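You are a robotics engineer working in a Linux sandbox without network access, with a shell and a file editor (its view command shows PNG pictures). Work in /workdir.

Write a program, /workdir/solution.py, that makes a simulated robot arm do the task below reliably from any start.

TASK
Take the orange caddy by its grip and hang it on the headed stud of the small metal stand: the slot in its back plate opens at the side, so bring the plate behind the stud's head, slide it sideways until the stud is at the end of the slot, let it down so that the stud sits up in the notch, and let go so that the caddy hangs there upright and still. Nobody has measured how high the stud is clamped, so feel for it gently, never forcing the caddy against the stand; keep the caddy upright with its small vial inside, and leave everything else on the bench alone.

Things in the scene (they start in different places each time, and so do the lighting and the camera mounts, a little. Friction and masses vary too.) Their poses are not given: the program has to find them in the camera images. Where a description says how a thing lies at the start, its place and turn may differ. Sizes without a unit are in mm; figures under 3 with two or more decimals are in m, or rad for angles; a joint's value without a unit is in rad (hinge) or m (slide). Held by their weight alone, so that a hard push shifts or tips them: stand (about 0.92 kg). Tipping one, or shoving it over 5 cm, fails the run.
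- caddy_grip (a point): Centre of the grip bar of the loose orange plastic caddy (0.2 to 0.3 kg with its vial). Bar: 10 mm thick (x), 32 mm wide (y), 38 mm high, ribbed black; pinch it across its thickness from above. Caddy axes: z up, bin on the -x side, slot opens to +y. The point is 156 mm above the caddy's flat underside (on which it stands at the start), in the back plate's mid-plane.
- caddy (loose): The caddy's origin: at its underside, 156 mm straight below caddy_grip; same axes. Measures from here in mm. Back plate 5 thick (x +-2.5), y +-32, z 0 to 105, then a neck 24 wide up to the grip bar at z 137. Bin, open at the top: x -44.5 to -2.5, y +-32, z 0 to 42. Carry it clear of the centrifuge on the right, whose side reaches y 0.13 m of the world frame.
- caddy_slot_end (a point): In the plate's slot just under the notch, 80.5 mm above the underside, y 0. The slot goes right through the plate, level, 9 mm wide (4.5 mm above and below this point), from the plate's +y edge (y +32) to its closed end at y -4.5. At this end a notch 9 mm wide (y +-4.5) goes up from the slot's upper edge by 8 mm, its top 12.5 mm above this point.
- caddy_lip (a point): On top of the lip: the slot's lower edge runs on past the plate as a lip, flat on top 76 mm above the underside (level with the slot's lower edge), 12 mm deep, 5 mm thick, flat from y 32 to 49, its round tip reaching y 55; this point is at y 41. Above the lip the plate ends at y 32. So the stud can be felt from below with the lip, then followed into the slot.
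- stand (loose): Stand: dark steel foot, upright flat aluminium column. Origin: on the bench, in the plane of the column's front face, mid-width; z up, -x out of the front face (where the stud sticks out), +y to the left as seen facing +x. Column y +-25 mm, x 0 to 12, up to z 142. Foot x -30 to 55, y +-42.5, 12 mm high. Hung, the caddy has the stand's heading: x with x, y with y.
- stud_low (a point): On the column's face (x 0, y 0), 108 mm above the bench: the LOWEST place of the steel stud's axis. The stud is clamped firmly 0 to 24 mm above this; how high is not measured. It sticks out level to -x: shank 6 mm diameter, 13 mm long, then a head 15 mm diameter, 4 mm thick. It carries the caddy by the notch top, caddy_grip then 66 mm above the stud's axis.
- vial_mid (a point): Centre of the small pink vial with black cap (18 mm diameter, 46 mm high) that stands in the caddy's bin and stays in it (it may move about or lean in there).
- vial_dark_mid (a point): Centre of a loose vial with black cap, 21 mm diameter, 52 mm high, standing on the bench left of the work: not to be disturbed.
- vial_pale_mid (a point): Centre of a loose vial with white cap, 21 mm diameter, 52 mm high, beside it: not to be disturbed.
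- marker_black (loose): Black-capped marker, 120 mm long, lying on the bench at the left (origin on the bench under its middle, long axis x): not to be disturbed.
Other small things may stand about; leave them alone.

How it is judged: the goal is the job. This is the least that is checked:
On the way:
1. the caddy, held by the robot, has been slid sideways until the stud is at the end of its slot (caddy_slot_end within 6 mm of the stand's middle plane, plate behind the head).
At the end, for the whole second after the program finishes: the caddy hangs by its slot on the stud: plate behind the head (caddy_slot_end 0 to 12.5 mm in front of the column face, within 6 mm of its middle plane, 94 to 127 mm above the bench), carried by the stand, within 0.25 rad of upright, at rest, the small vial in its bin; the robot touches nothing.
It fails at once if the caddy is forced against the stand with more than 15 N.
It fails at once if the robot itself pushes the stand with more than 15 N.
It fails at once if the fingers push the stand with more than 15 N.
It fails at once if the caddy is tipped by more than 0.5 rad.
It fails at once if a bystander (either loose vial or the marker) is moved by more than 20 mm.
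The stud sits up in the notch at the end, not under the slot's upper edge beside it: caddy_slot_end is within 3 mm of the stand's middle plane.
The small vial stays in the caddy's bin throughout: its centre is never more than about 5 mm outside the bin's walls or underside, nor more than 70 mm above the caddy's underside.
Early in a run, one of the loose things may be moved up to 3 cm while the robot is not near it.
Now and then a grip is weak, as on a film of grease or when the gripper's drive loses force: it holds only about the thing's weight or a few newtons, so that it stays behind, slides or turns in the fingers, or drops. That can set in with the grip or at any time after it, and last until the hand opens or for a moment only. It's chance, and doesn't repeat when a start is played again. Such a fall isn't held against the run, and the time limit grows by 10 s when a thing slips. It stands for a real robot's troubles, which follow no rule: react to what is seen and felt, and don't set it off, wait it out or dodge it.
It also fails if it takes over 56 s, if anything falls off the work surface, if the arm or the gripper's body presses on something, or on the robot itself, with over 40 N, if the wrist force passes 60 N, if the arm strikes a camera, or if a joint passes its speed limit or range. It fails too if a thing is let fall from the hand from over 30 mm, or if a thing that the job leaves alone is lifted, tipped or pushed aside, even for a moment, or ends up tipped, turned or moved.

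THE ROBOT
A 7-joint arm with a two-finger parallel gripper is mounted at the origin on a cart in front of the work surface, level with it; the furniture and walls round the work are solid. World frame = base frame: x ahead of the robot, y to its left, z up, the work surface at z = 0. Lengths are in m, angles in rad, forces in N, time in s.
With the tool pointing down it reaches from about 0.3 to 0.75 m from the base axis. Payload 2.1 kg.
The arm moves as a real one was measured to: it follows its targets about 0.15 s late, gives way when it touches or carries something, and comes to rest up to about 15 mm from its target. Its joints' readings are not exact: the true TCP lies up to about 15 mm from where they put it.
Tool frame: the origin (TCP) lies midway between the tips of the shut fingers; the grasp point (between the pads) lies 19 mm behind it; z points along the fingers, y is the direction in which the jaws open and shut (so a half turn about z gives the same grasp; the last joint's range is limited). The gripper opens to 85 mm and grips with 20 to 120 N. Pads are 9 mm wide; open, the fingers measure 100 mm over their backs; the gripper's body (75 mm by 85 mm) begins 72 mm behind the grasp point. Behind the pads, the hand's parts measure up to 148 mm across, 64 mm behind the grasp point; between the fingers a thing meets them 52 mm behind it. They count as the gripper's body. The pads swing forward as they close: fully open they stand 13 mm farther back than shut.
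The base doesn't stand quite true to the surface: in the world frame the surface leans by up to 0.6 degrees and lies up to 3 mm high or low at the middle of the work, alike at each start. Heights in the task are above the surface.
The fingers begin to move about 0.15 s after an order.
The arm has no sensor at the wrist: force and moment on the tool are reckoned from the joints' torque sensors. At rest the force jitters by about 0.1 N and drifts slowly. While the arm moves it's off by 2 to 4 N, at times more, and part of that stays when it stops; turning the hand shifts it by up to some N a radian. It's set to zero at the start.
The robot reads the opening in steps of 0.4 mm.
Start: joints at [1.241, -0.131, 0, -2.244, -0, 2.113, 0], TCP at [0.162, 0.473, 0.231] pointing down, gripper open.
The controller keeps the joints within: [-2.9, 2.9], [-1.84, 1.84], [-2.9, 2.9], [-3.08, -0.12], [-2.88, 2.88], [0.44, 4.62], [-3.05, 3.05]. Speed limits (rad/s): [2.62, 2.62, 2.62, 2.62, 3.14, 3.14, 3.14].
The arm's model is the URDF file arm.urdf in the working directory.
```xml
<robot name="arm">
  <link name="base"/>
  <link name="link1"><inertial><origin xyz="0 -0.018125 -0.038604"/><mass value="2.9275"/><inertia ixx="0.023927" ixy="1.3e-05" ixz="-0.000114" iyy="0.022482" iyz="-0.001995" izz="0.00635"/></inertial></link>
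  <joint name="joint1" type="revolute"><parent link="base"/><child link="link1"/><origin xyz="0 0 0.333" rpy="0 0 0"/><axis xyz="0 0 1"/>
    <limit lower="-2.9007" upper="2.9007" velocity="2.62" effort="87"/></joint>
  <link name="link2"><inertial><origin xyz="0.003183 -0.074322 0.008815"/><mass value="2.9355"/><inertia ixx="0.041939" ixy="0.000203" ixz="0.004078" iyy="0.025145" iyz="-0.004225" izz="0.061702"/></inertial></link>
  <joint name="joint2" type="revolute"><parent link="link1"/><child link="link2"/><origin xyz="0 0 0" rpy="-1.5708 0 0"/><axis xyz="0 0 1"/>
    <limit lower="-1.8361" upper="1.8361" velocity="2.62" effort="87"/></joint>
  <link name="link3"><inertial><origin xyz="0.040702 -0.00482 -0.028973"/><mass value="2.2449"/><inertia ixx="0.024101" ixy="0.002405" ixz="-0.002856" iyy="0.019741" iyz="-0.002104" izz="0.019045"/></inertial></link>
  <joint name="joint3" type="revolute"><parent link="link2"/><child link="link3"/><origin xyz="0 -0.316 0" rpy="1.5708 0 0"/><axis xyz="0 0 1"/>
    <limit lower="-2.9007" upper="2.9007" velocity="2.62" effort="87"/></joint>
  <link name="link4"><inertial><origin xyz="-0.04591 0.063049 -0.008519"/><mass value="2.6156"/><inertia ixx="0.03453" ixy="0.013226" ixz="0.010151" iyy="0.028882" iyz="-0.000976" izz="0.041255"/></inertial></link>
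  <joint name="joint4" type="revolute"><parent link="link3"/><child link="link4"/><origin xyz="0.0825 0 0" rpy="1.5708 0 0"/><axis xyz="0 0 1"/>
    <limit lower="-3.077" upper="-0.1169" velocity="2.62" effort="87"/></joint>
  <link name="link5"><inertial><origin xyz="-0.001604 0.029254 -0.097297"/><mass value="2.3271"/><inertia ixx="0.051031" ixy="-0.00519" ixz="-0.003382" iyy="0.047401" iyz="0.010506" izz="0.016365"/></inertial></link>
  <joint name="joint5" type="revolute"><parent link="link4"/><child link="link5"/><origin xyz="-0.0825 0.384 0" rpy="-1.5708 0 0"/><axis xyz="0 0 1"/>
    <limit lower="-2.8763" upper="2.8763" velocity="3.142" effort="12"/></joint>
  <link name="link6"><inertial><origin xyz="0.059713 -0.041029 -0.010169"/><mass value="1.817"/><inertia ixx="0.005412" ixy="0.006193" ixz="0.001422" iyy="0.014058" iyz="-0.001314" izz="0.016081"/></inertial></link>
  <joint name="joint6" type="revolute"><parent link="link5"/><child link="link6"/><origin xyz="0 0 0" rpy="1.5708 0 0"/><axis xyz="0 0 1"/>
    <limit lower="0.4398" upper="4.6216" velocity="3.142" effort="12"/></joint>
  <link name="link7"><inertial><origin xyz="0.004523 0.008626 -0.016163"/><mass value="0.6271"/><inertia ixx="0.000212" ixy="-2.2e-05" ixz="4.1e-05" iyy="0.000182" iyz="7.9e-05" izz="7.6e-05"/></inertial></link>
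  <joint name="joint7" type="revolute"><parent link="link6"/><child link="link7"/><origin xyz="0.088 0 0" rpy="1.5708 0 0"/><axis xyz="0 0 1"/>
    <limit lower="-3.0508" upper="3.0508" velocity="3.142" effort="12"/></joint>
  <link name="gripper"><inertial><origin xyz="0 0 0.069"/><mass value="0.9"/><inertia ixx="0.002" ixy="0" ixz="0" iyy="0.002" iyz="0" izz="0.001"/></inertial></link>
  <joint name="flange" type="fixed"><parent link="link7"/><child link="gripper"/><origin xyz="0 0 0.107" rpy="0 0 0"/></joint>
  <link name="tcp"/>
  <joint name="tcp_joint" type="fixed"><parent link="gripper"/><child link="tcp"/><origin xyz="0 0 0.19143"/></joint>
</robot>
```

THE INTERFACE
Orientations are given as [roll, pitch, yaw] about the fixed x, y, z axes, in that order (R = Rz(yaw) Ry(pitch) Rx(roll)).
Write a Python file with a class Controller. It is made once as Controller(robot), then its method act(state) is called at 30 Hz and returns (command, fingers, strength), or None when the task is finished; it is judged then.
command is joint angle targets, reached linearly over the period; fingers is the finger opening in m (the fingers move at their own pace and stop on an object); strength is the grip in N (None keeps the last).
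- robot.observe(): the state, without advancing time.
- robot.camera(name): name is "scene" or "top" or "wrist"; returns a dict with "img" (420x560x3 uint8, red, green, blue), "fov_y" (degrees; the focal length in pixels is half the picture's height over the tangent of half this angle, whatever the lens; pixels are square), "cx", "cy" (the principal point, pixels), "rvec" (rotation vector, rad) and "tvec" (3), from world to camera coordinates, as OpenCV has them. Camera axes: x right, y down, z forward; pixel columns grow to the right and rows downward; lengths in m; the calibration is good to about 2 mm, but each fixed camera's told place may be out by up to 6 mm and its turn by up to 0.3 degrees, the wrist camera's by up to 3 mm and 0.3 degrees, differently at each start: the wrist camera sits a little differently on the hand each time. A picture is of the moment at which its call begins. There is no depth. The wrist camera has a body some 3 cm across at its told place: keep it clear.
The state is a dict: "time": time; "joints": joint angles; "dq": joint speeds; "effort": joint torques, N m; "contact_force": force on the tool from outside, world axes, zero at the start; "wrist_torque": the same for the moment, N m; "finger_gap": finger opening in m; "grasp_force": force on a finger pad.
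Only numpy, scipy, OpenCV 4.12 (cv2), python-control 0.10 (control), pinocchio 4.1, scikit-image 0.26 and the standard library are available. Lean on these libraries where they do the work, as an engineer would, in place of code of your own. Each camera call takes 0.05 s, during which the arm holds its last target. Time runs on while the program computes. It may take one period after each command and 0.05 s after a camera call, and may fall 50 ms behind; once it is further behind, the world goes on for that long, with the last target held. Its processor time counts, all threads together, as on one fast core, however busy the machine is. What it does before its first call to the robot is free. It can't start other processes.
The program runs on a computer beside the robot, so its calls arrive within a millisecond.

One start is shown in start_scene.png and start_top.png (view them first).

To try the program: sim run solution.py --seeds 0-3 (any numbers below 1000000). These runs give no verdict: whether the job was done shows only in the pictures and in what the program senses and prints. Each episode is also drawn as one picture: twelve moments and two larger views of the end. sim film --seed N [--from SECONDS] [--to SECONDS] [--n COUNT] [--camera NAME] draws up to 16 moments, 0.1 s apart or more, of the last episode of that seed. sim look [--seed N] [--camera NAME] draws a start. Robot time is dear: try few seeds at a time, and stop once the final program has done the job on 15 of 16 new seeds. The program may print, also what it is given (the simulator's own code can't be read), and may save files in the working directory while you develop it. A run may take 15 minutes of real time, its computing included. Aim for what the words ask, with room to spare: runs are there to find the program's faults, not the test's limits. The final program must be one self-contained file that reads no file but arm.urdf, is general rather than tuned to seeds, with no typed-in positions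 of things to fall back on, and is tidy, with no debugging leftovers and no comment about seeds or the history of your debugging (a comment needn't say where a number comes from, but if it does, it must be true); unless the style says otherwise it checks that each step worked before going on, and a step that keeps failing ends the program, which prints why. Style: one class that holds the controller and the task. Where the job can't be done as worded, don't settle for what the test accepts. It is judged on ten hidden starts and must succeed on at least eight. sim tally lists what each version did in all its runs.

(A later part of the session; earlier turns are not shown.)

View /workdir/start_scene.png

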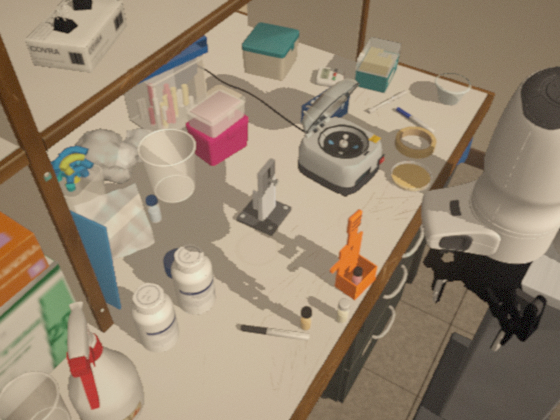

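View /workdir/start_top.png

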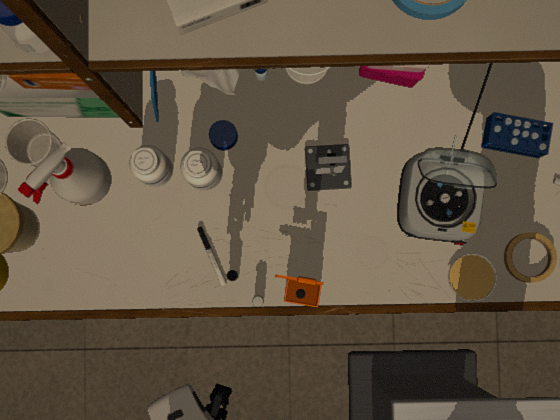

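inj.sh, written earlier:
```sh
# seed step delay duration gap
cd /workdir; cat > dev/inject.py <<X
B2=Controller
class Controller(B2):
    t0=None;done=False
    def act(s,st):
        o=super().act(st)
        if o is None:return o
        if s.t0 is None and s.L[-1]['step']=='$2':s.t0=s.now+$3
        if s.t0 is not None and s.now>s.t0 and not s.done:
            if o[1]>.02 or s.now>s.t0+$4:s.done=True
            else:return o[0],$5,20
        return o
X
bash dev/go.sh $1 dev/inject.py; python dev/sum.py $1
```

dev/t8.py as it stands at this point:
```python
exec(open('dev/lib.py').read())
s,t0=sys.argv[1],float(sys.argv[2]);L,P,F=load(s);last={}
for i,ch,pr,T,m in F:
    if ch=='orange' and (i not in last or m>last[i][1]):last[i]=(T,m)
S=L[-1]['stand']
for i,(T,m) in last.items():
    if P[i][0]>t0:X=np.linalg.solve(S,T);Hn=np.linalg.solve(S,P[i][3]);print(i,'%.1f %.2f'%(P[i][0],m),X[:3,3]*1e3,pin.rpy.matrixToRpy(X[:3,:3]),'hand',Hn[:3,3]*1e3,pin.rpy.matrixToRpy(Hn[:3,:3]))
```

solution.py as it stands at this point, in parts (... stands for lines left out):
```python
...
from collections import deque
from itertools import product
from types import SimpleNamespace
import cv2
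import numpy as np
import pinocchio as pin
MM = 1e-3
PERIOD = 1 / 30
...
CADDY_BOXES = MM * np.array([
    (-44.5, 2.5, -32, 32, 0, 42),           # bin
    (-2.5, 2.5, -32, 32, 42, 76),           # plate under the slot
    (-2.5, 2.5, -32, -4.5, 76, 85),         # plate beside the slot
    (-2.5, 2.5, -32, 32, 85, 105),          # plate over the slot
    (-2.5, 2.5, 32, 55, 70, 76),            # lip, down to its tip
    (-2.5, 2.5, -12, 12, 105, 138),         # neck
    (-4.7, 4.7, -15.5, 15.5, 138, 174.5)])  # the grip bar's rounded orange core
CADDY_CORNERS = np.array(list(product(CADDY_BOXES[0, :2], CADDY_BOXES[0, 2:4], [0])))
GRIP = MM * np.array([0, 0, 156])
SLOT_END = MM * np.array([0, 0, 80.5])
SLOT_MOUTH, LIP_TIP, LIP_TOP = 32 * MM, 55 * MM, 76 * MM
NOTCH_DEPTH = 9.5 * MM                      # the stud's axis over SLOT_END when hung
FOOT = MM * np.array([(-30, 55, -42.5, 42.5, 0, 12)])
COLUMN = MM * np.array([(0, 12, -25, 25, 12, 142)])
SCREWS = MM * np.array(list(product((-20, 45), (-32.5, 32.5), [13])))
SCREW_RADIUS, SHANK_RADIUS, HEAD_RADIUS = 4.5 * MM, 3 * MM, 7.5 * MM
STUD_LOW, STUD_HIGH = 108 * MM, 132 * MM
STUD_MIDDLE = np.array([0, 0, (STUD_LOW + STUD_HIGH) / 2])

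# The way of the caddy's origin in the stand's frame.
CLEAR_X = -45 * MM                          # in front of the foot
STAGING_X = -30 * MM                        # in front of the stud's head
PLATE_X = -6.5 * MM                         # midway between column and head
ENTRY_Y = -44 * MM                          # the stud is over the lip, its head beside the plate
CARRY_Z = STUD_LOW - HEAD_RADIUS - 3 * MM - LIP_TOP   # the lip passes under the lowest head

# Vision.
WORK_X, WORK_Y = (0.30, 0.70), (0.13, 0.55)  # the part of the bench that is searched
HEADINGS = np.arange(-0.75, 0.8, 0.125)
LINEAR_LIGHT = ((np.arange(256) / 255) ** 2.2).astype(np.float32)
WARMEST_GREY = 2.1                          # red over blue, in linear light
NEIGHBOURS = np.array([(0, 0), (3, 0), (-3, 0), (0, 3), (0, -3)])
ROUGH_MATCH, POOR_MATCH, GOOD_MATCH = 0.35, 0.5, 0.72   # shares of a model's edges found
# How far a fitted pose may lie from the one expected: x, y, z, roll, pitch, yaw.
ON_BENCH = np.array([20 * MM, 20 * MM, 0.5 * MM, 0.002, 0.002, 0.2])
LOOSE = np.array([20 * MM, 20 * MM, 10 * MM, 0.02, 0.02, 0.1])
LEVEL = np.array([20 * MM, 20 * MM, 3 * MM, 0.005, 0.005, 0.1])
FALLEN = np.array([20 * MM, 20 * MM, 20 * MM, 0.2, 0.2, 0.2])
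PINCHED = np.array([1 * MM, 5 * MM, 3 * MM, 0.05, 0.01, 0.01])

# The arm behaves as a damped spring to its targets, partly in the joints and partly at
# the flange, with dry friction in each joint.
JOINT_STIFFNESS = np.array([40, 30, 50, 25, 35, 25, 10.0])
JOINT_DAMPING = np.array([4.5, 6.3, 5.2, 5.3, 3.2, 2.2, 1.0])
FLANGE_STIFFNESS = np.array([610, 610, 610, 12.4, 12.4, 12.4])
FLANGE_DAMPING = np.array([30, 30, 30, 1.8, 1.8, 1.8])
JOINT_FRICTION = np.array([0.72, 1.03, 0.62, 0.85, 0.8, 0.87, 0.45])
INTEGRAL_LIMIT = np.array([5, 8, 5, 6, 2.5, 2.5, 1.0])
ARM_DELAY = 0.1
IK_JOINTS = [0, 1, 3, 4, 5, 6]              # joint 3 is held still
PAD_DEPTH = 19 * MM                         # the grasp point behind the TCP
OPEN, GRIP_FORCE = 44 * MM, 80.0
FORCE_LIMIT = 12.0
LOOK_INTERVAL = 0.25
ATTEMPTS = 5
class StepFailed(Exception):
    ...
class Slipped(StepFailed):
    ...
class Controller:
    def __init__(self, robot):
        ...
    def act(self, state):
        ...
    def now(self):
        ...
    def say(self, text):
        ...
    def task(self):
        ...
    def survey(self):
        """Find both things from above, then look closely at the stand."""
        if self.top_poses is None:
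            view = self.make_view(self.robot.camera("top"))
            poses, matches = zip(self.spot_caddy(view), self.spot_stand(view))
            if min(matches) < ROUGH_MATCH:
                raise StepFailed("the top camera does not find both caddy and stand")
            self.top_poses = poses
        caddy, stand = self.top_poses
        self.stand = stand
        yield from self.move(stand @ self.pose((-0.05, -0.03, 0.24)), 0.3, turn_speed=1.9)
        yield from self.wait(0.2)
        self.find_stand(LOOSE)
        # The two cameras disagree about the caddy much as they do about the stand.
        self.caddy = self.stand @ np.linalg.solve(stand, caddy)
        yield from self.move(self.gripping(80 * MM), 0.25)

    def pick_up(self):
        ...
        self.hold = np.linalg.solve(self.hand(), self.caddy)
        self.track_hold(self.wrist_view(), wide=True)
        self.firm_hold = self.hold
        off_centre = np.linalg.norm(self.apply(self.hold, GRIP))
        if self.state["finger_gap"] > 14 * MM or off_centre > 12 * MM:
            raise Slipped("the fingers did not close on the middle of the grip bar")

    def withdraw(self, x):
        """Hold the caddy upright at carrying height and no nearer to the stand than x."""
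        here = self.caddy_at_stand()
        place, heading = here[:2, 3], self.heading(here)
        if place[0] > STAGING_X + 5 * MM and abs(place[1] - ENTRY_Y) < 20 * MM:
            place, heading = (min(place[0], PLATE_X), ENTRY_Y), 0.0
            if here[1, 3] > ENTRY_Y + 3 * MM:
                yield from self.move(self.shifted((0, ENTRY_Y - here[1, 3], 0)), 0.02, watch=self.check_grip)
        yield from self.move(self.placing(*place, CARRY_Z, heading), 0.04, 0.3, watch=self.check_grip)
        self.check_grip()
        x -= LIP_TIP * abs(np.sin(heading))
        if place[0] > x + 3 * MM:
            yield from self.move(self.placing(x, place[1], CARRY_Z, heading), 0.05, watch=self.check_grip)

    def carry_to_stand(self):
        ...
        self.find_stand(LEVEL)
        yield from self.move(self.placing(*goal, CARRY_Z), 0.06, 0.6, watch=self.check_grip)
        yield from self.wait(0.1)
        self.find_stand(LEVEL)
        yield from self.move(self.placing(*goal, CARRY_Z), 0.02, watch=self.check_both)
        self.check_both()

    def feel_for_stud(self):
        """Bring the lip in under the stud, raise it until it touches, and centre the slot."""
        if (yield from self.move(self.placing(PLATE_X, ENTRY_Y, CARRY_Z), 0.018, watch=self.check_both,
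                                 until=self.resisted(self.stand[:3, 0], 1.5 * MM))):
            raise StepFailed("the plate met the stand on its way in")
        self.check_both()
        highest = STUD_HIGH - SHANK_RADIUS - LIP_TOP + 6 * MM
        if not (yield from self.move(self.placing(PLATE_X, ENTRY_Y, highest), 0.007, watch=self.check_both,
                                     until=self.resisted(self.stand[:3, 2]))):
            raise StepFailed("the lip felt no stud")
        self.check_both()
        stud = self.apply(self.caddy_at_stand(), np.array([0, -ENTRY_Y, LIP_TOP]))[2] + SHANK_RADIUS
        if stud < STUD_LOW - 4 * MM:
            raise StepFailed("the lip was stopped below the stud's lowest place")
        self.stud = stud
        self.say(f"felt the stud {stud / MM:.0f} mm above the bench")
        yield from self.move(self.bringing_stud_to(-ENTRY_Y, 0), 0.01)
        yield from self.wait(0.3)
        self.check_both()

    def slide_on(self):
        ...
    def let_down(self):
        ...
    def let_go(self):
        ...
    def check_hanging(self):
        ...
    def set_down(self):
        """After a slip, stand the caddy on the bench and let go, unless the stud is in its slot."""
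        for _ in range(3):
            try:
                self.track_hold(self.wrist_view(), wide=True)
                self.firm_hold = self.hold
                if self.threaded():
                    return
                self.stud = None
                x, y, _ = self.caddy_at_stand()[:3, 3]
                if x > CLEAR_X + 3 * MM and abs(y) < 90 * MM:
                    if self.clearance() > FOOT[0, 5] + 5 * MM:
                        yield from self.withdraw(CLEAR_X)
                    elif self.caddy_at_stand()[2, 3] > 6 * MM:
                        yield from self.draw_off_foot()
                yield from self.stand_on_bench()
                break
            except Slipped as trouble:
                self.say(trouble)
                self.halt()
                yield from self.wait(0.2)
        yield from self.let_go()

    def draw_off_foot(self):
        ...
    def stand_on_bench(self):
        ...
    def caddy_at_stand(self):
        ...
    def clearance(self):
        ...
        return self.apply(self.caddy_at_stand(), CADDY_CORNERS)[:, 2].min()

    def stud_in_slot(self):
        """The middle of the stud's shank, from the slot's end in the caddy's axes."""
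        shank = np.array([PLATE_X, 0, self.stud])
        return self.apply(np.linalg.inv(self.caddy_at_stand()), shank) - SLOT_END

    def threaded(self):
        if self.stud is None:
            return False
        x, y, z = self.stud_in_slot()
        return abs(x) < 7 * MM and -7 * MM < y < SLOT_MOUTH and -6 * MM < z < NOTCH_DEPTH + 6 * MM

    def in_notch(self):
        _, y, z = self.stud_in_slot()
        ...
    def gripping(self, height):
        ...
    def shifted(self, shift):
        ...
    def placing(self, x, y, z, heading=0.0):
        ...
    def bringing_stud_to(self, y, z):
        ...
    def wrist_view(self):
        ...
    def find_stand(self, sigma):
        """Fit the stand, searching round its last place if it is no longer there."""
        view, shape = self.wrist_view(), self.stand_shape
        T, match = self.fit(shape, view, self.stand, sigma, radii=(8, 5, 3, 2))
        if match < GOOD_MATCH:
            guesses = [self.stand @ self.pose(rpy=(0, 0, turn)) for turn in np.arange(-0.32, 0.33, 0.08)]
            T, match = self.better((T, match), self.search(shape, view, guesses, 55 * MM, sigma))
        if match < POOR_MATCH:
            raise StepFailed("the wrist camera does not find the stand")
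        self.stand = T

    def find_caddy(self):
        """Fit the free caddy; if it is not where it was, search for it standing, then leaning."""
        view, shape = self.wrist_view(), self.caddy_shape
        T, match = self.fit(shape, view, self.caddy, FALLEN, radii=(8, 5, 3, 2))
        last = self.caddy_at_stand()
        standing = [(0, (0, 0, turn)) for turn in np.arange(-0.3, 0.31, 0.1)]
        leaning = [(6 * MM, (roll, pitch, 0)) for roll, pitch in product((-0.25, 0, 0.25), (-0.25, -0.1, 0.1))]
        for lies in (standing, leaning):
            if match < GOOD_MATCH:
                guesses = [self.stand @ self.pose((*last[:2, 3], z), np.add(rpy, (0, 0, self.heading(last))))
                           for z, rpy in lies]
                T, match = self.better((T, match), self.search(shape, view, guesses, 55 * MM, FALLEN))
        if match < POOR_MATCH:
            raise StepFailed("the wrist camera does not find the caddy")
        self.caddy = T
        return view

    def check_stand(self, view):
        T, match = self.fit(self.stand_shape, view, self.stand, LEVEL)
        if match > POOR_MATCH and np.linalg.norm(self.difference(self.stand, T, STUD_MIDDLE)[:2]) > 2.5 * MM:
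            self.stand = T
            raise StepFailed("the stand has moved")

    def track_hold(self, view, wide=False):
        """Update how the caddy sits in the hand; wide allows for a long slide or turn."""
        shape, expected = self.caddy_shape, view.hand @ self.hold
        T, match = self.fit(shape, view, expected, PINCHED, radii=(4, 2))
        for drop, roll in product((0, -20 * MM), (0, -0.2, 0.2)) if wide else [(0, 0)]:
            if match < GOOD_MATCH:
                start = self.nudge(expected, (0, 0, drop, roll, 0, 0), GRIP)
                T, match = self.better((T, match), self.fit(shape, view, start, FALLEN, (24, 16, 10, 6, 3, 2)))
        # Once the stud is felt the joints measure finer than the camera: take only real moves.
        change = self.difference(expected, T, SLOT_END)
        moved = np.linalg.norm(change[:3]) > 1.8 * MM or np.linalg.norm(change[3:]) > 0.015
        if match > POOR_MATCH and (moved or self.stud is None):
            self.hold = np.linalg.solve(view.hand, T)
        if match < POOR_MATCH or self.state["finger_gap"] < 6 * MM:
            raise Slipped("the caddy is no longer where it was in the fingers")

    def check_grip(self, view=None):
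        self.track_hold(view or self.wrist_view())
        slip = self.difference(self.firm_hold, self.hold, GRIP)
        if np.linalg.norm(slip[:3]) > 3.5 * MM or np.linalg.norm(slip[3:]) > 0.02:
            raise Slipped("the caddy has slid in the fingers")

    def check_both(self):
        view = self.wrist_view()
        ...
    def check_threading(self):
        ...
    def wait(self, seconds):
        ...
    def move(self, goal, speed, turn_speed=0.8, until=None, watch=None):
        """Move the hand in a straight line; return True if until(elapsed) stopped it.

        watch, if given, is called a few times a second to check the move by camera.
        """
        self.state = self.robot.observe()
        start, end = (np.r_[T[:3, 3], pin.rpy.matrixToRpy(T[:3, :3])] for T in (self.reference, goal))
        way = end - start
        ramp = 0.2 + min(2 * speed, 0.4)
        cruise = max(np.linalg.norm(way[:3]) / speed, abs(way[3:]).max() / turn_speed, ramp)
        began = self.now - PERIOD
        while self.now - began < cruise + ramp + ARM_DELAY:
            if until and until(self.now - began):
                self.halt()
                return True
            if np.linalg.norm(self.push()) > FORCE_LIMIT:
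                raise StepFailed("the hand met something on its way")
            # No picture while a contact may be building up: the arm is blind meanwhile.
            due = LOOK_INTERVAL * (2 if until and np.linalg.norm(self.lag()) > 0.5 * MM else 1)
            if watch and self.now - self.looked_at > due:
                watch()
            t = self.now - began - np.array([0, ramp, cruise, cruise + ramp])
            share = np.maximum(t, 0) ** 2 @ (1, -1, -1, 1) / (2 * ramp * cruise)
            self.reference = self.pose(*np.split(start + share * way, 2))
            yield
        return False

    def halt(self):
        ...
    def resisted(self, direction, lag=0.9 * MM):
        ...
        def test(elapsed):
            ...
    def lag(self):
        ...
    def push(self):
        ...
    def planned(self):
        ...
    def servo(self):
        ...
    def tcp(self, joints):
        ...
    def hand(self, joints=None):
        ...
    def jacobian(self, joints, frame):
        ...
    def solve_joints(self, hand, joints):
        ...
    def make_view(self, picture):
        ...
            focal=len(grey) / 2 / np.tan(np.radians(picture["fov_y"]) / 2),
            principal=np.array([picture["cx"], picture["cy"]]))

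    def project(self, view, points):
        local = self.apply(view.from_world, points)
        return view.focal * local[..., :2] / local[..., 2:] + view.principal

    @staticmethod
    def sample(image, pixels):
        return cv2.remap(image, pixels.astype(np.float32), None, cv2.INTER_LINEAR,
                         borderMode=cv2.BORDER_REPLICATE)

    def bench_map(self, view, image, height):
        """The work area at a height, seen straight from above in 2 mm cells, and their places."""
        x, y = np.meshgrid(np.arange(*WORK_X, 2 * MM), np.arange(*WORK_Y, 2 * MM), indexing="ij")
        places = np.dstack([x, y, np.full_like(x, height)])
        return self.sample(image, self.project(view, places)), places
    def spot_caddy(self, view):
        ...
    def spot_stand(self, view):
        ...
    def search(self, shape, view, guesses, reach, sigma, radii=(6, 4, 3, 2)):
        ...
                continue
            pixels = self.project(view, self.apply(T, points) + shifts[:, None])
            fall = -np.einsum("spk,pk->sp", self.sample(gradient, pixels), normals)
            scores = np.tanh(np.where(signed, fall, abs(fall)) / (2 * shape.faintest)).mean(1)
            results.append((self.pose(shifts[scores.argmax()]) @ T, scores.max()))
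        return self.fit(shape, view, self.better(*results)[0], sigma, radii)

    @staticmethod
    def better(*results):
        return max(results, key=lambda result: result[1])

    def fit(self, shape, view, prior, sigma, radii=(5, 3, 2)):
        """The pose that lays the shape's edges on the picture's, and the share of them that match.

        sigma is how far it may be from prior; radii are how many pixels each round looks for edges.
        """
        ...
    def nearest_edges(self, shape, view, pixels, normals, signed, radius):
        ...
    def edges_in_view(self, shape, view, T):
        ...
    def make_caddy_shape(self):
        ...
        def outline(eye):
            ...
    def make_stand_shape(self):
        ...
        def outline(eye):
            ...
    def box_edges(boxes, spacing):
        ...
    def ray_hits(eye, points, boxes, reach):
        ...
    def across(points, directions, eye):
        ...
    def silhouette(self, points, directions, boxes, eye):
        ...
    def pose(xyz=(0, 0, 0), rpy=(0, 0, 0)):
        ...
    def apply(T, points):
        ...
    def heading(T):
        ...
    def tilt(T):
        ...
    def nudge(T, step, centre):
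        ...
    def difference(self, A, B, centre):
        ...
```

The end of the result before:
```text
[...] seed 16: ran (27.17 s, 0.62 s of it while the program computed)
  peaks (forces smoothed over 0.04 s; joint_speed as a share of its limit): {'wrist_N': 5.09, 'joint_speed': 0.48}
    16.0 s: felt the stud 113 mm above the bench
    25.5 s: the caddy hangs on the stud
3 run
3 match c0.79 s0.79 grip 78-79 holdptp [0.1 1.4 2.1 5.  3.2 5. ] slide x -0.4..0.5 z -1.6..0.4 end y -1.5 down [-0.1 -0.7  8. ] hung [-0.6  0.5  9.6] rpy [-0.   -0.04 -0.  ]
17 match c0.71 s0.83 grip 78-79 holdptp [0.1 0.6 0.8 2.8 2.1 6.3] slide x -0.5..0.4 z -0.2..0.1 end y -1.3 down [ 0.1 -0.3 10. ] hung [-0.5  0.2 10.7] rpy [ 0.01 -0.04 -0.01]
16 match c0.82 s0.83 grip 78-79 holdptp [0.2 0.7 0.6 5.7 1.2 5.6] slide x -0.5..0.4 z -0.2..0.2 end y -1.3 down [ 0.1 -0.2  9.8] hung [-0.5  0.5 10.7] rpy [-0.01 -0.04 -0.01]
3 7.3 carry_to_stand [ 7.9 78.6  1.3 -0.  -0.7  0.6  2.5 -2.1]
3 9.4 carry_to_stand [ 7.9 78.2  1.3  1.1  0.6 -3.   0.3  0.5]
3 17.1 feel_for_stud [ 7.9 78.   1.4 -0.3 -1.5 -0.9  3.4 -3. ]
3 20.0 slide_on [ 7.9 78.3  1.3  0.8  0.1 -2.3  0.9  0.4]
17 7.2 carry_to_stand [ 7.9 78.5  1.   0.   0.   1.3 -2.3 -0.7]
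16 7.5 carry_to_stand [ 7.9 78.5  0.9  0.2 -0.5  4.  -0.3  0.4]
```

```bash
cd /workdir; python - <<'E'
s=open('solution.py').read()
def R(a,b):
    global s
    assert s.count(a)==1,a
    s=s.replace(a,b)
a=s.index("    def withdraw");b=s.index("    def feel_for_stud")
s=s[:a]+'''    def hold_clear(self):
        """Hold the caddy upright at carrying height, its slot clear of the stud."""
        here = self.caddy_at_stand()
        place, heading = here[:2, 3], self.heading(here)
        if place[0] > STAGING_X + 5 * MM and abs(place[1] - ENTRY_Y) < 20 * MM:
            if place[1] > ENTRY_Y + 3 * MM:
                yield from self.move(self.shifted((0, ENTRY_Y - place[1], 0)), 0.02, watch=self.check_grip)
            place, heading = (min(place[0], PLATE_X), ENTRY_Y), 0.0
        yield from self.move(self.placing(*place, CARRY_Z, heading), 0.04, 0.3, watch=self.check_grip)
        self.check_grip()

    def back_off(self, x):
        """Draw the caddy straight back until plate and lip are no nearer to the stand than x."""
        here = self.caddy_at_stand()
        excess = here[0, 3] + LIP_TIP * abs(np.sin(self.heading(here))) - x
        if excess > 3 * MM:
            yield from self.move(self.shifted((-excess, 0, 0)), 0.05, watch=self.check_grip)

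    def carry_to_stand(self):
        """Carry the caddy low over the bench until its lip is in front of the stud's head."""
        self.stud = None
        yield from self.hold_clear()
        goal = np.array([STAGING_X, ENTRY_Y])
        way = goal - self.caddy_at_stand()[:2, 3]
        if np.linalg.norm(way) > 70 * MM:
            yield from self.back_off(LOOKOUT_X)
            x, y = goal - 55 * MM * way / np.linalg.norm(way)
            yield from self.move(self.placing(min(x, LOOKOUT_X), y, CARRY_Z), 0.09, 0.6, watch=self.check_grip)
        self.find_stand(LEVEL)
        yield from self.back_off(STAGING_X)
        yield from self.move(self.placing(*goal, CARRY_Z), 0.06, 0.6, watch=self.check_grip)
        yield from self.wait(0.1)
        self.find_stand(LEVEL)
        yield from self.move(self.placing(*goal, CARRY_Z), 0.02, watch=self.check_both)
        self.check_both()

'''+s[b:]
R("yield from self.withdraw(CLEAR_X)","yield from self.hold_clear()\n                        yield from self.back_off(CLEAR_X)")
R("CLEAR_X = ","LOOKOUT_X = -62 * MM                        # clear even if the stand has been shifted\nCLEAR_X = ")
R('''        moved = np.linalg.norm(change[:3]) > 1.8 * MM or np.linalg.norm(change[3:]) > 0.015
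        if match > POOR_MATCH and (moved or self.stud is None):''','''        if match > POOR_MATCH and (self.stud is None or np.any(abs(change) > FIT_NOISE)):''')
R("\n# The arm behaves","FIT_NOISE = np.array([1.5 * MM, 1.5 * MM, 3 * MM, 0.015, 0.015, 0.015])\n\n# The arm behaves")
R("np.linalg.norm(slip[:3]) > 3.5 * MM","np.linalg.norm(slip[:3]) > 4 * MM")
open('solution.py','w').write(s)
E
bash dev/inj.sh 9 carry_to_stand 0 99 0.0102; bash dev/inj.sh 14 feel_for_stud 2.2 0.2 0.0105
```

```text
seed 9: ran (34.22 s, 0.67 s of it while the program computed)
  peaks (forces smoothed over 0.04 s; joint_speed as a share of its limit): {'wrist_N': 6.41, 'joint_speed': 0.41}
    8.0 s: the caddy has slid in the fingers
    23.1 s: felt the stud 110 mm above the bench
    32.6 s: the caddy hangs on the stud
seed 9 drawn, picture: /workdir/pics/film_48_9.png
1 run
9 match c0.83 s0.81 grip 0-79 holdptp [ 0.4  1.1 16.2  7.7  7.5  5. ] slide x -0.9..0.3 z -0.2..0.2 end y -1.2 down [ 0.  -0.3 10. ] hung [-0.1  0.5 11.2] rpy [-0.   -0.04 -0.  ]
seed 14: ran (22.03 s, 1.2 s of it while the program computed)
  peaks (forces smoothed over 0.04 s; joint_speed as a share of its limit): {'wrist_N': 18.29, 'joint_speed': 0.45}
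    14.4 s: the caddy is no longer where it was in the fingers
    14.8 s: the caddy is no longer where it was in the fingers
    15.0 s: the caddy is no longer where it was in the fingers
    15.3 s: the caddy is no longer where it was in the fingers
    17.4 s: the wrist camera does not find the caddy
    17.9 s: the wrist camera does not find the caddy
    18.4 s: the wrist camera does not find the caddy
    20.3 s: the hand met something on its way
    20.6 s: giving up after 5 attempts: the hand met something on its way
seed 14 drawn, picture: /workdir/pics/film_49_14.png
1 run
14 match c0.08 s0.87 grip 0-79 holdptp [0.2 0.4 0.6 2.6 2.7 3.8] IndexError('too many indices for array: array is 1-dimensional, but 2 were indexed')
```

```bash
cd /workdir; python dev/t8.py 14 13.5; sim film --seed 14 --from 13.8 --to 14.9 --n 12 --camera wrist; python - <<'E'
exec(open('dev/lib.py').read())
L,P,F=load(14)
for l in L:
    t=l['st']['time']
    if 13.7<t<14.6:print('%.2f %s gap %.1f f %.1f'%(t,l['step'],l['st']['finger_gap']*1e3,l['st']['grasp_force']),l['push'],l['lag']*1e3)
E
```

View /workdir/pics/part_3_14.png

```text
25 13.8 0.84 [ -6.28 -43.8   23.15] [-0.  0. -0.] hand [ -8.35 -43.72 180.38] [-0. -0. -0.]
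26 14.4 0.48 [-16.38 -74.8  -21.94] [0.1  0.1  0.06] hand [ -8.42 -43.8  187.63] [-0.   -0.01 -0.  ]
27 14.7 0.08 [  -3.3  -107.19   27.98] [-0.24 -0.16 -0.48] hand [ -7.86 -43.69 188.81] [-0.   -0.01 -0.  ]
28 15.0 0.15 [  2.28 -67.65  21.07] [-0.06  0.    0.15] hand [ -7.67 -43.62 189.07] [-0.   -0.01 -0.  ]
29 15.2 0.15 [  1.63 -72.77  12.75] [-0.06  0.01  0.13] hand [ -7.24 -43.5  190.07] [ 0.   -0.01 -0.  ]
30 17.4 0.48 [  5.41 -94.11  13.61] [ 0.2  -0.    0.08] hand [ -7.16 -43.84 239.02] [-0.   -0.01 -0.  ]
31 17.9 0.48 [  5.14 -95.16  11.78] [ 0.19 -0.    0.08] hand [ -7.17 -43.85 239.01] [-0.   -0.01 -0.  ]
32 18.3 0.50 [  4.93 -95.47  10.31] [0.22 0.   0.07] hand [ -7.17 -43.84 239.02] [-0.   -0.01 -0.  ]
33 18.8 0.51 [  5.04 -95.35  10.51] [ 0.22 -0.    0.07] hand [ -7.18 -43.82 238.99] [-0.   -0.01 -0.  ]
picture: /workdir/pics/part_3_14.png
13.72 feel_for_stud gap 7.9 f 78.1 [ 0.03 -0.75 -0.39] [-0.08 -0.15  1.37]
13.75 feel_for_stud gap 7.9 f 78.1 [ 0.17 -0.96 -0.43] [-0.13 -0.18  1.22]
13.83 feel_for_stud gap 7.9 f 78.1 [ 0.09 -0.59 -0.5 ] [-0.37 -0.28  0.44]
13.87 feel_for_stud gap 7.9 f 78.1 [-0.1  -0.42 -0.53] [-0.46 -0.3   0.1 ]
13.90 feel_for_stud gap 7.9 f 78.1 [-0.15 -0.68 -0.49] [-0.51 -0.33 -0.15]
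13.93 feel_for_stud gap 7.9 f 78.1 [ 0.09 -0.77 -0.34] [-0.48 -0.35 -0.27]
13.97 feel_for_stud gap 7.9 f 78.1 [ 0.27 -0.84 -0.12] [-0.42 -0.28 -0.28]
14.00 feel_for_stud gap 9.1 f 27.8 [ 0.54 -0.91 -0.07] [-0.25 -0.2  -0.18]
14.03 feel_for_stud gap 10.3 f 0.0 [ 0.92 -0.95  0.9 ] [-0.11 -0.12 -0.11]
14.07 feel_for_stud gap 10.7 f 0.0 [ 1.24 -0.75  1.71] [-0.19 -0.19 -0.37]
14.10 feel_for_stud gap 10.7 f 0.0 [ 1.52 -0.67  1.77] [-0.3  -0.23 -0.87]
14.13 feel_for_stud gap 10.7 f 0.0 [ 1.64 -0.66  1.92] [-0.36 -0.22 -1.48]
14.17 feel_for_stud gap 9.1 f 0.0 [ 1.54 -0.42  1.99] [-0.33 -0.21 -2.08]
14.20 feel_for_stud gap 4.3 f 0.0 [ 1.19 -0.45  2.13] [-0.25 -0.19 -2.61]
14.23 feel_for_stud gap 0.8 f 0.0 [ 0.77 -0.14  2.2 ] [-0.17 -0.11 -2.94]
14.27 feel_for_stud gap 0.0 f 0.0 [0.43 0.16 2.27] [-0.12 -0.13 -3.01]
14.30 feel_for_stud gap 0.0 f 0.0 [0.69 0.14 1.99] [-0.15 -0.12 -2.81]
14.33 feel_for_stud gap 0.0 f 0.0 [1.24 0.13 1.69] [-0.13 -0.09 -2.51]
14.42 wait gap 0.0 f 0.0 [1.4  0.18 1.59] [0. 0. 0.]
14.45 wait gap 0.0 f 0.0 [1.41 0.25 1.57] [ 0.07 -0.02  0.05]
14.48 wait gap 0.0 f 0.0 [1.22 0.3  1.51] [0.11 0.04 0.07]
14.52 wait gap 0.0 f 0.0 [1.03 0.36 1.26] [0.11 0.03 0.04]
14.55 wait gap 0.0 f 0.0 [0.9  0.23 0.96] [ 0.01 -0.05 -0.12]
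14.58 wait gap 0.0 f 0.0 [0.74 0.1  0.93] [-0.14 -0.07 -0.34]
```

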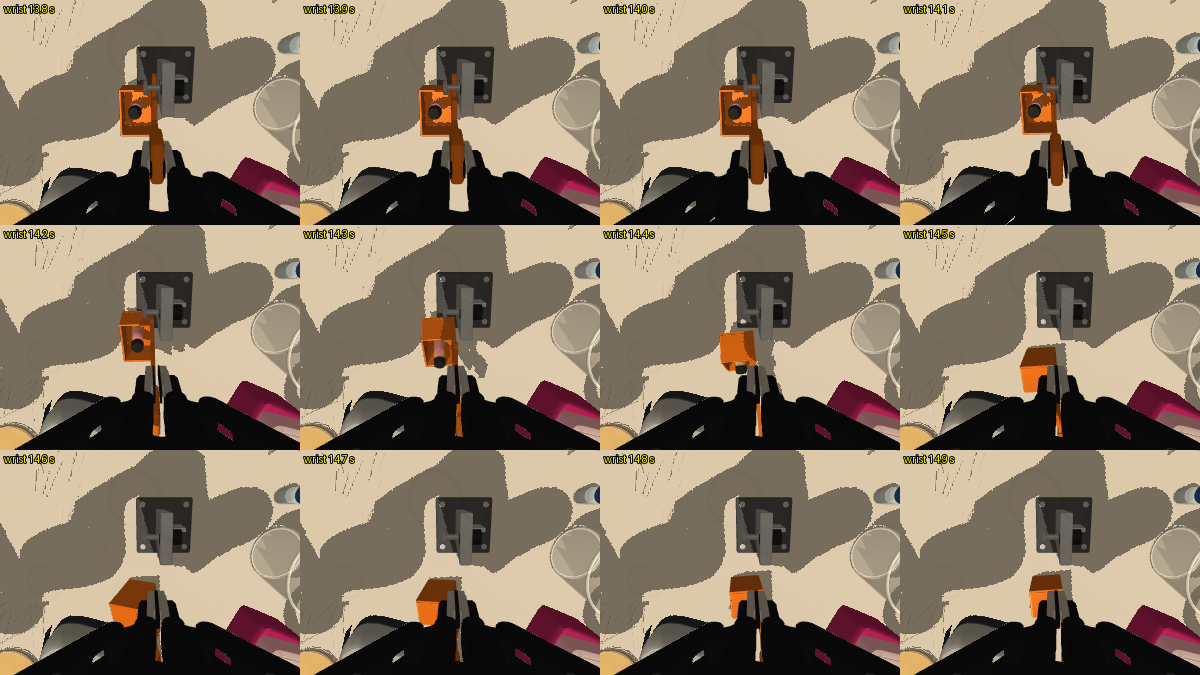

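```bash
cd /workdir; python - <<'E'
s=open('solution.py').read()
def R(a,b,n=1):
    global s
    assert s.count(a)==n,a
    s=s.replace(a,b)
R('''ENTRY_Y = -44 * MM                          # the stud is over the lip, its head beside the plate
''','''ENTRY_Y = -44 * MM                          # the stud's head passes beside the plate
FEELING_Y = -39 * MM                        # the lip is under the stud, the caddy over the foot
''')
R('''        self.check_both()
        highest =''','''        yield from self.move(self.placing(PLATE_X, FEELING_Y, CARRY_Z), 0.015, watch=self.check_both)
        self.check_both()
        highest =''')
R("self.placing(PLATE_X, ENTRY_Y, highest)","self.placing(PLATE_X, FEELING_Y, highest)")
R("np.array([0, -ENTRY_Y, LIP_TOP])","np.array([0, -FEELING_Y, LIP_TOP])")
R("self.bringing_stud_to(-ENTRY_Y, 0)","self.bringing_stud_to(-FEELING_Y, 0)")
R("ROUGH_MATCH, POOR_MATCH, GOOD_MATCH = 0.35, 0.5, 0.72   # shares of a model's edges found","""# Shares of a model's edges found in the picture: the least to be believed, and a sure fit.
TOP_MATCH, STAND_MATCH, CADDY_MATCH, GOOD_MATCH = 0.35, 0.5, 0.6, 0.72""")
R("ROUGH_MATCH:","TOP_MATCH:")
R('''POOR_MATCH:
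            raise StepFailed("the wrist camera does not find the stand''','''STAND_MATCH:
            raise StepFailed("the wrist camera does not find the stand''')
R("match > POOR_MATCH and np.linalg","match > STAND_MATCH and np.linalg")
s=s.replace("POOR_MATCH","CADDY_MATCH")
R("# No picture while a contact may be building up: the arm is blind meanwhile.","# A picture delays the next test, so put it off while a contact may be building up.")
R('''    @staticmethod
    def better(*results):
''','''    @staticmethod
    def better(*results):
        """The (pose, match) pair with the highest match."""
''')
R('''    def threaded(self):
''','''    def threaded(self):
        """Whether the stud is in the slot or its notch."""
''')
R('''    def check_grip(self, view=None):
''','''    def check_grip(self, view=None):
        """Raise Slipped if the caddy has moved in the fingers."""
''')
open('solution.py','w').write(s)
E
awk 'length>112' solution.py; python -m pyflakes solution.py; sed -n 18,400p solution.py
```

```text
        yield from self.move(self.placing(*place, -2 * MM, heading), 0.02, until=self.resisted(-self.stand[:3, 2]))
        guess = self.pose(places[row, column] * (1, 1, 0), (0, 0, turn)) @ self.pose((-FOOT[0, :2].mean(), 0, 0))
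MM = 1e-3
PERIOD = 1 / 30

# Shapes in each thing's own frame; a box is (x0, x1, y0, y1, z0, z1).
CADDY_BOXES = MM * np.array([
    (-44.5, 2.5, -32, 32, 0, 42),           # bin
    (-2.5, 2.5, -32, 32, 42, 76),           # plate under the slot
    (-2.5, 2.5, -32, -4.5, 76, 85),         # plate beside the slot
    (-2.5, 2.5, -32, 32, 85, 105),          # plate over the slot
    (-2.5, 2.5, 32, 55, 70, 76),            # lip, down to its tip
    (-2.5, 2.5, -12, 12, 105, 138),         # neck
    (-4.7, 4.7, -15.5, 15.5, 138, 174.5)])  # the grip bar's rounded orange core
CADDY_CORNERS = np.array(list(product(CADDY_BOXES[0, :2], CADDY_BOXES[0, 2:4], [0])))
GRIP = MM * np.array([0, 0, 156])
SLOT_END = MM * np.array([0, 0, 80.5])
SLOT_MOUTH, LIP_TIP, LIP_TOP = 32 * MM, 55 * MM, 76 * MM
NOTCH_DEPTH = 9.5 * MM                      # the stud's axis over SLOT_END when hung
FOOT = MM * np.array([(-30, 55, -42.5, 42.5, 0, 12)])
COLUMN = MM * np.array([(0, 12, -25, 25, 12, 142)])
SCREWS = MM * np.array(list(product((-20, 45), (-32.5, 32.5), [13])))
SCREW_RADIUS, SHANK_RADIUS, HEAD_RADIUS = 4.5 * MM, 3 * MM, 7.5 * MM
STUD_LOW, STUD_HIGH = 108 * MM, 132 * MM
STUD_MIDDLE = np.array([0, 0, (STUD_LOW + STUD_HIGH) / 2])

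# The way of the caddy's origin in the stand's frame.
LOOKOUT_X = -62 * MM                        # clear even if the stand has been shifted
CLEAR_X = -45 * MM                          # in front of the foot
STAGING_X = -30 * MM                        # in front of the stud's head
PLATE_X = -6.5 * MM                         # midway between column and head
ENTRY_Y = -44 * MM                          # the stud's head passes beside the plate
FEELING_Y = -39 * MM                        # the lip is under the stud, the caddy over the foot
CARRY_Z = STUD_LOW - HEAD_RADIUS - 3 * MM - LIP_TOP   # the lip passes under the lowest head

# Vision.
WORK_X, WORK_Y = (0.30, 0.70), (0.13, 0.55)  # the part of the bench that is searched
HEADINGS = np.arange(-0.75, 0.8, 0.125)
LINEAR_LIGHT = ((np.arange(256) / 255) ** 2.2).astype(np.float32)
WARMEST_GREY = 2.1                          # red over blue, in linear light
NEIGHBOURS = np.array([(0, 0), (3, 0), (-3, 0), (0, 3), (0, -3)])
# Shares of a model's edges found in the picture: the least to be believed, and a sure fit.
TOP_MATCH, STAND_MATCH, CADDY_MATCH, GOOD_MATCH = 0.35, 0.5, 0.6, 0.72
# How far a fitted pose may lie from the one expected: x, y, z, roll, pitch, yaw.
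ON_BENCH = np.array([20 * MM, 20 * MM, 0.5 * MM, 0.002, 0.002, 0.2])
LOOSE = np.array([20 * MM, 20 * MM, 10 * MM, 0.02, 0.02, 0.1])
LEVEL = np.array([20 * MM, 20 * MM, 3 * MM, 0.005, 0.005, 0.1])
FALLEN = np.array([20 * MM, 20 * MM, 20 * MM, 0.2, 0.2, 0.2])
PINCHED = np.array([1 * MM, 5 * MM, 3 * MM, 0.05, 0.01, 0.01])
FIT_NOISE = np.array([1.5 * MM, 1.5 * MM, 3 * MM, 0.015, 0.015, 0.015])

# The arm behaves as a damped spring to its targets, partly in the joints and partly at
# the flange, with dry friction in each joint.
JOINT_STIFFNESS = np.array([40, 30, 50, 25, 35, 25, 10.0])
JOINT_DAMPING = np.array([4.5, 6.3, 5.2, 5.3, 3.2, 2.2, 1.0])
FLANGE_STIFFNESS = np.array([610, 610, 610, 12.4, 12.4, 12.4])
FLANGE_DAMPING = np.array([30, 30, 30, 1.8, 1.8, 1.8])
JOINT_FRICTION = np.array([0.72, 1.03, 0.62, 0.85, 0.8, 0.87, 0.45])
INTEGRAL_LIMIT = np.array([5, 8, 5, 6, 2.5, 2.5, 1.0])
ARM_DELAY = 0.1
IK_JOINTS = [0, 1, 3, 4, 5, 6]              # joint 3 is held still
PAD_DEPTH = 19 * MM                         # the grasp point behind the TCP

OPEN, GRIP_FORCE = 44 * MM, 80.0
FORCE_LIMIT = 12.0
LOOK_INTERVAL = 0.25
ATTEMPTS = 5


class StepFailed(Exception):
    """A step did not do what it should."""


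class Slipped(StepFailed):
    """The caddy has moved in the fingers, or left them."""


class Controller:
    def __init__(self, robot):
        self.model = pin.buildModelFromUrdf("arm.urdf")
        self.data = self.model.createData()
        self.tcp_id = self.model.getFrameId("tcp")
        self.flange_id = self.model.getFrameId("gripper")
        # The hand frame lies at the grasp point and has a gripped caddy's axes, chosen so
        # that the wrist camera is over the lip.
        self.tcp_to_hand = self.pose((0, 0, -PAD_DEPTH), (np.pi, 0, -np.pi / 2))
        self.caddy_shape, self.stand_shape = self.make_caddy_shape(), self.make_stand_shape()

        self.top_poses = None           # caddy and stand as the top camera has them
        self.caddy = self.stand = None  # their poses in the frame of the joint readings
        self.hold = None                # the caddy in the hand frame, while gripped
        self.firm_hold = None           # the hold that slips are measured from
        self.stud = None                # the stud's height in the stand's frame, once felt
        self.slide_to = -1 * MM         # where in the slot the stud is to stop
        self.fingers = OPEN
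        self.looked_at = 0.0

        self.robot = robot
        self.state = robot.observe()
        self.reference = self.hand()
        self.plan = deque([(self.now, np.array(self.state["joints"]), np.zeros(7))], maxlen=10)
        self.integrals = deque([np.zeros(7)], maxlen=8)
        self.forces = deque([np.zeros(3)], maxlen=30)
        self.steps = self.task()

    def act(self, state):
        self.state = state
        self.forces.append(np.array(state["contact_force"]))
        try:
            next(self.steps)
        except StopIteration:
            return None
        return self.servo(), self.fingers, GRIP_FORCE

    @property
    def now(self):
        return self.state["time"]

    def say(self, text):
        print(f"{self.now:.1f} s: {text}")

    # ---------------------------------------------------------------------- task

    def task(self):
        """Do the steps in turn; after a failed one, go on from how things then stand."""
        slipped = False
        for _ in range(ATTEMPTS):
            try:
                if self.caddy is None:
                    yield from self.survey()
                if slipped:
                    yield from self.set_down()
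                if self.hold is None:
                    yield from self.pick_up()
                if not self.threaded():
                    yield from self.carry_to_stand()
                    yield from self.feel_for_stud()
                yield from self.slide_on()
                yield from self.let_down()
                yield from self.let_go()
                yield from self.check_hanging()
                self.say("the caddy hangs on the stud")
                return
            except StepFailed as trouble:
                self.say(trouble)
                reason, slipped = str(trouble), isinstance(trouble, Slipped)
                self.halt()
                yield from self.wait(0.3)
        self.say(f"giving up after {ATTEMPTS} attempts: {reason}")

    def survey(self):
        """Find both things from above, then look closely at the stand."""
        if self.top_poses is None:
            view = self.make_view(self.robot.camera("top"))
            poses, matches = zip(self.spot_caddy(view), self.spot_stand(view))
            if min(matches) < TOP_MATCH:
                raise StepFailed("the top camera does not find both caddy and stand")
            self.top_poses = poses
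        caddy, stand = self.top_poses
        self.stand = stand
        yield from self.move(stand @ self.pose((-0.05, -0.03, 0.24)), 0.3, turn_speed=1.9)
        yield from self.wait(0.2)
        self.find_stand(LOOSE)
        # The two cameras disagree about the caddy much as they do about the stand.
        self.caddy = self.stand @ np.linalg.solve(stand, caddy)
        yield from self.move(self.gripping(80 * MM), 0.25)

    def pick_up(self):
        """Come down over the grip bar, looking again on the way, and pinch it."""
        for height in (45 * MM, 0):
            yield from self.wait(0.1)
            self.find_caddy()
            if self.tilt(self.caddy) > 0.35 or self.clearance() < -10 * MM:
                raise StepFailed("the caddy is not standing upright")
            yield from self.move(self.gripping(height), 0.08)
        yield from self.wait(0.2)
        self.fingers = 0.0
        yield from self.wait(0.8)
        self.hold = np.linalg.solve(self.hand(), self.caddy)
        self.track_hold(self.wrist_view(), wide=True)
        self.firm_hold = self.hold
        off_centre = np.linalg.norm(self.apply(self.hold, GRIP))
        if self.state["finger_gap"] > 14 * MM or off_centre > 12 * MM:
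            raise Slipped("the fingers did not close on the middle of the grip bar")

    def hold_clear(self):
        """Hold the caddy upright at carrying height, its slot clear of the stud."""
        here = self.caddy_at_stand()
        place, heading = here[:2, 3], self.heading(here)
        if place[0] > STAGING_X + 5 * MM and abs(place[1] - ENTRY_Y) < 20 * MM:
            if place[1] > ENTRY_Y + 3 * MM:
                yield from self.move(self.shifted((0, ENTRY_Y - place[1], 0)), 0.02, watch=self.check_grip)
            place, heading = (min(place[0], PLATE_X), ENTRY_Y), 0.0
        yield from self.move(self.placing(*place, CARRY_Z, heading), 0.04, 0.3, watch=self.check_grip)
        self.check_grip()

    def back_off(self, x):
        """Draw the caddy straight back until plate and lip are no nearer to the stand than x."""
        here = self.caddy_at_stand()
        excess = here[0, 3] + LIP_TIP * abs(np.sin(self.heading(here))) - x
        if excess > 3 * MM:
            yield from self.move(self.shifted((-excess, 0, 0)), 0.05, watch=self.check_grip)

    def carry_to_stand(self):
        """Carry the caddy low over the bench until its lip is in front of the stud's head."""
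        self.stud = None
        yield from self.hold_clear()
        goal = np.array([STAGING_X, ENTRY_Y])
        way = goal - self.caddy_at_stand()[:2, 3]
        if np.linalg.norm(way) > 70 * MM:
            yield from self.back_off(LOOKOUT_X)
            x, y = goal - 55 * MM * way / np.linalg.norm(way)
            yield from self.move(self.placing(min(x, LOOKOUT_X), y, CARRY_Z), 0.09, 0.6, watch=self.check_grip)
        self.find_stand(LEVEL)
        yield from self.back_off(STAGING_X)
        yield from self.move(self.placing(*goal, CARRY_Z), 0.06, 0.6, watch=self.check_grip)
        yield from self.wait(0.1)
        self.find_stand(LEVEL)
        yield from self.move(self.placing(*goal, CARRY_Z), 0.02, watch=self.check_both)
        self.check_both()

    def feel_for_stud(self):
        """Bring the lip in under the stud, raise it until it touches, and centre the slot."""
        if (yield from self.move(self.placing(PLATE_X, ENTRY_Y, CARRY_Z), 0.018, watch=self.check_both,
                                 until=self.resisted(self.stand[:3, 0], 1.5 * MM))):
            raise StepFailed("the plate met the stand on its way in")
        yield from self.move(self.placing(PLATE_X, FEELING_Y, CARRY_Z), 0.015, watch=self.check_both)
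        self.check_both()
        highest = STUD_HIGH - SHANK_RADIUS - LIP_TOP + 6 * MM
        if not (yield from self.move(self.placing(PLATE_X, FEELING_Y, highest), 0.007, watch=self.check_both,
                                     until=self.resisted(self.stand[:3, 2]))):
            raise StepFailed("the lip felt no stud")
        self.check_both()
        stud = self.apply(self.caddy_at_stand(), np.array([0, -FEELING_Y, LIP_TOP]))[2] + SHANK_RADIUS
        if stud < STUD_LOW - 4 * MM:
            raise StepFailed("the lip was stopped below the stud's lowest place")
        self.stud = stud
        self.say(f"felt the stud {stud / MM:.0f} mm above the bench")
        yield from self.move(self.bringing_stud_to(-FEELING_Y, 0), 0.01)
        yield from self.wait(0.3)
        self.check_both()

    def slide_on(self):
        """Slide the caddy sideways until the stud is at the end of the slot."""
        stages = [(24 * MM, 0.01), (5 * MM, 0.018)] + [(self.slide_to, 0.008)] * 3
        for y, speed in stages:
            if self.in_notch() or self.stud_in_slot()[1] < y + 1 * MM:
                continue
            stopped = yield from self.move(self.bringing_stud_to(y, 0), speed, watch=self.check_threading,
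                                           until=self.resisted(self.stand[:3, 1], 1.5 * MM))
            self.check_threading()
            if stopped:
                break
        if self.stud_in_slot()[1] > 2 * MM and not self.in_notch():
            raise StepFailed("the stud did not reach the end of the slot")

    def let_down(self):
        """Lower the caddy until the top of the notch rests on the stud."""
        goal = self.bringing_stud_to(self.slide_to + 1 * MM, NOTCH_DEPTH + 3 * MM)
        yield from self.move(goal, 0.008, watch=self.check_threading, until=self.resisted(-self.stand[:3, 2]))
        self.check_threading()
        if not self.in_notch():
            self.slide_to -= 1.5 * MM
            raise StepFailed("the stud did not go up into the notch")

    def let_go(self):
        """Open the fingers and raise them clear of the grip bar."""
        self.caddy, self.hold = self.hand() @ self.hold, None
        self.fingers = OPEN
        yield from self.wait(0.7)
        if self.state["finger_gap"] < OPEN - 5 * MM:
            yield from self.wait(0.7)
        rise = self.apply(self.caddy, GRIP)[2] + 50 * MM - self.reference[2, 3]
        yield from self.move(self.shifted((0, 0, max(rise, 0))), 0.08)

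    def check_hanging(self):
        """See that the caddy hangs upright in its notch, and wait until it is still."""
        self.find_caddy()
        for _ in range(8):
            before = self.caddy
            yield from self.wait(0.3)
            self.check_stand(self.find_caddy())
            if np.linalg.norm(self.difference(before, self.caddy, GRIP)[3:]) < 0.008:
                break
        if not self.in_notch() or self.tilt(self.caddy_at_stand()) > 0.2:
            raise StepFailed("the caddy does not hang in its notch")

    def set_down(self):
        """After a slip, stand the caddy on the bench and let go, unless the stud is in its slot."""
        for _ in range(3):
            try:
                self.track_hold(self.wrist_view(), wide=True)
                self.firm_hold = self.hold
                if self.threaded():
                    return
                self.stud = None
                x, y, _ = self.caddy_at_stand()[:3, 3]
                if x > CLEAR_X + 3 * MM and abs(y) < 90 * MM:
                    if self.clearance() > FOOT[0, 5] + 5 * MM:
                        yield from self.hold_clear()
                        yield from self.back_off(CLEAR_X)
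                    elif self.caddy_at_stand()[2, 3] > 6 * MM:
                        yield from self.draw_off_foot()
                yield from self.stand_on_bench()
                break
            except Slipped as trouble:
                self.say(trouble)
                self.halt()
                yield from self.wait(0.2)
        yield from self.let_go()

    def draw_off_foot(self):
        """A caddy let go on the foot's edge topples: slide down its bar and draw it off first."""
        x, y, z = self.caddy_at_stand()[:3, 3]
        if x > STAGING_X + 5 * MM:
            y = min(y, ENTRY_Y)
        over_base = self.stand @ self.pose((x, y, z - 4 * MM) + GRIP)
        yield from self.move(over_base, 0.025, 0.3, until=self.resisted(-self.stand[:3, 2], 3 * MM))
        if (yield from self.move(self.shifted((CLEAR_X - x, 0, 0)), 0.025,
                                 until=self.resisted(-self.stand[:3, 0], 4 * MM))):
            raise Slipped("the caddy does not come off the stand's foot")
        yield from self.wait(0.2)
        self.track_hold(self.wrist_view(), wide=True)

    def stand_on_bench(self):
        """Right the caddy over its base and lower it until the bench takes it."""
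        here = self.caddy_at_stand()
        place, heading = here[:2, 3], self.heading(here)
        yield from self.move(self.placing(*place, max(self.clearance(), 3 * MM), heading), 0.04, 0.4)
        yield from self.move(self.placing(*place, -2 * MM, heading), 0.02, until=self.resisted(-self.stand[:3, 2]))

    # ---------------------------------------------------------- where things are

    def caddy_at_stand(self):
        """The caddy's pose in the stand's frame."""
        return np.linalg.solve(self.stand, self.caddy if self.hold is None else self.hand() @ self.hold)

    def clearance(self):
        """The height of the caddy's lowest corner above the bench."""
        return self.apply(self.caddy_at_stand(), CADDY_CORNERS)[:, 2].min()

    def stud_in_slot(self):
        """The middle of the stud's shank, from the slot's end in the caddy's axes."""
        shank = np.array([PLATE_X, 0, self.stud])
        return self.apply(np.linalg.inv(self.caddy_at_stand()), shank) - SLOT_END

    def threaded(self):
        """Whether the stud is in the slot or its notch."""
        if self.stud is None:
            return False
        x, y, z = self.stud_in_slot()
        return abs(x) < 7 * MM and -7 * MM < y < SLOT_MOUTH and -6 * MM < z < NOTCH_DEPTH + 6 * MM

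    def in_notch(self):
        _, y, z = self.stud_in_slot()
        return self.threaded() and y < 4 * MM and z > NOTCH_DEPTH - 3.5 * MM

    def gripping(self, height):
        """The hand pose square to the grip bar and this much above it."""
        return self.pose((0, 0, height)) @ self.caddy @ self.pose(GRIP)

    def shifted(self, shift):
        """The hand's present goal, shifted along the stand's axes."""
        return self.pose(self.stand[:3, :3] @ shift) @ self.reference

    def placing(self, x, y, z, heading=0.0):
        """The hand pose that holds the caddy upright at this place in the stand's frame."""
        return self.stand @ self.pose((x, y, z), (0, 0, heading)) @ np.linalg.inv(self.hold)

    def bringing_stud_to(self, y, z):
        """The hand pose, turned as it is now, that brings the stud to this place in the slot."""
        goal, hand = self.reference.copy(), self.hand()
        goal[:3, 3] = hand[:3, 3] + (hand @ self.hold)[:3, :3] @ (self.stud_in_slot() - (0, y, z))
        return goal

    def wrist_view(self):
        """A wrist picture, with the hand's pose at that moment."""
        hand = self.hand(self.robot.observe()["joints"])
        view = self.make_view(self.robot.camera("wrist"))
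        view.hand = hand
        self.state = self.robot.observe()
        self.looked_at = self.now
        return view

    def find_stand(self, sigma):
```

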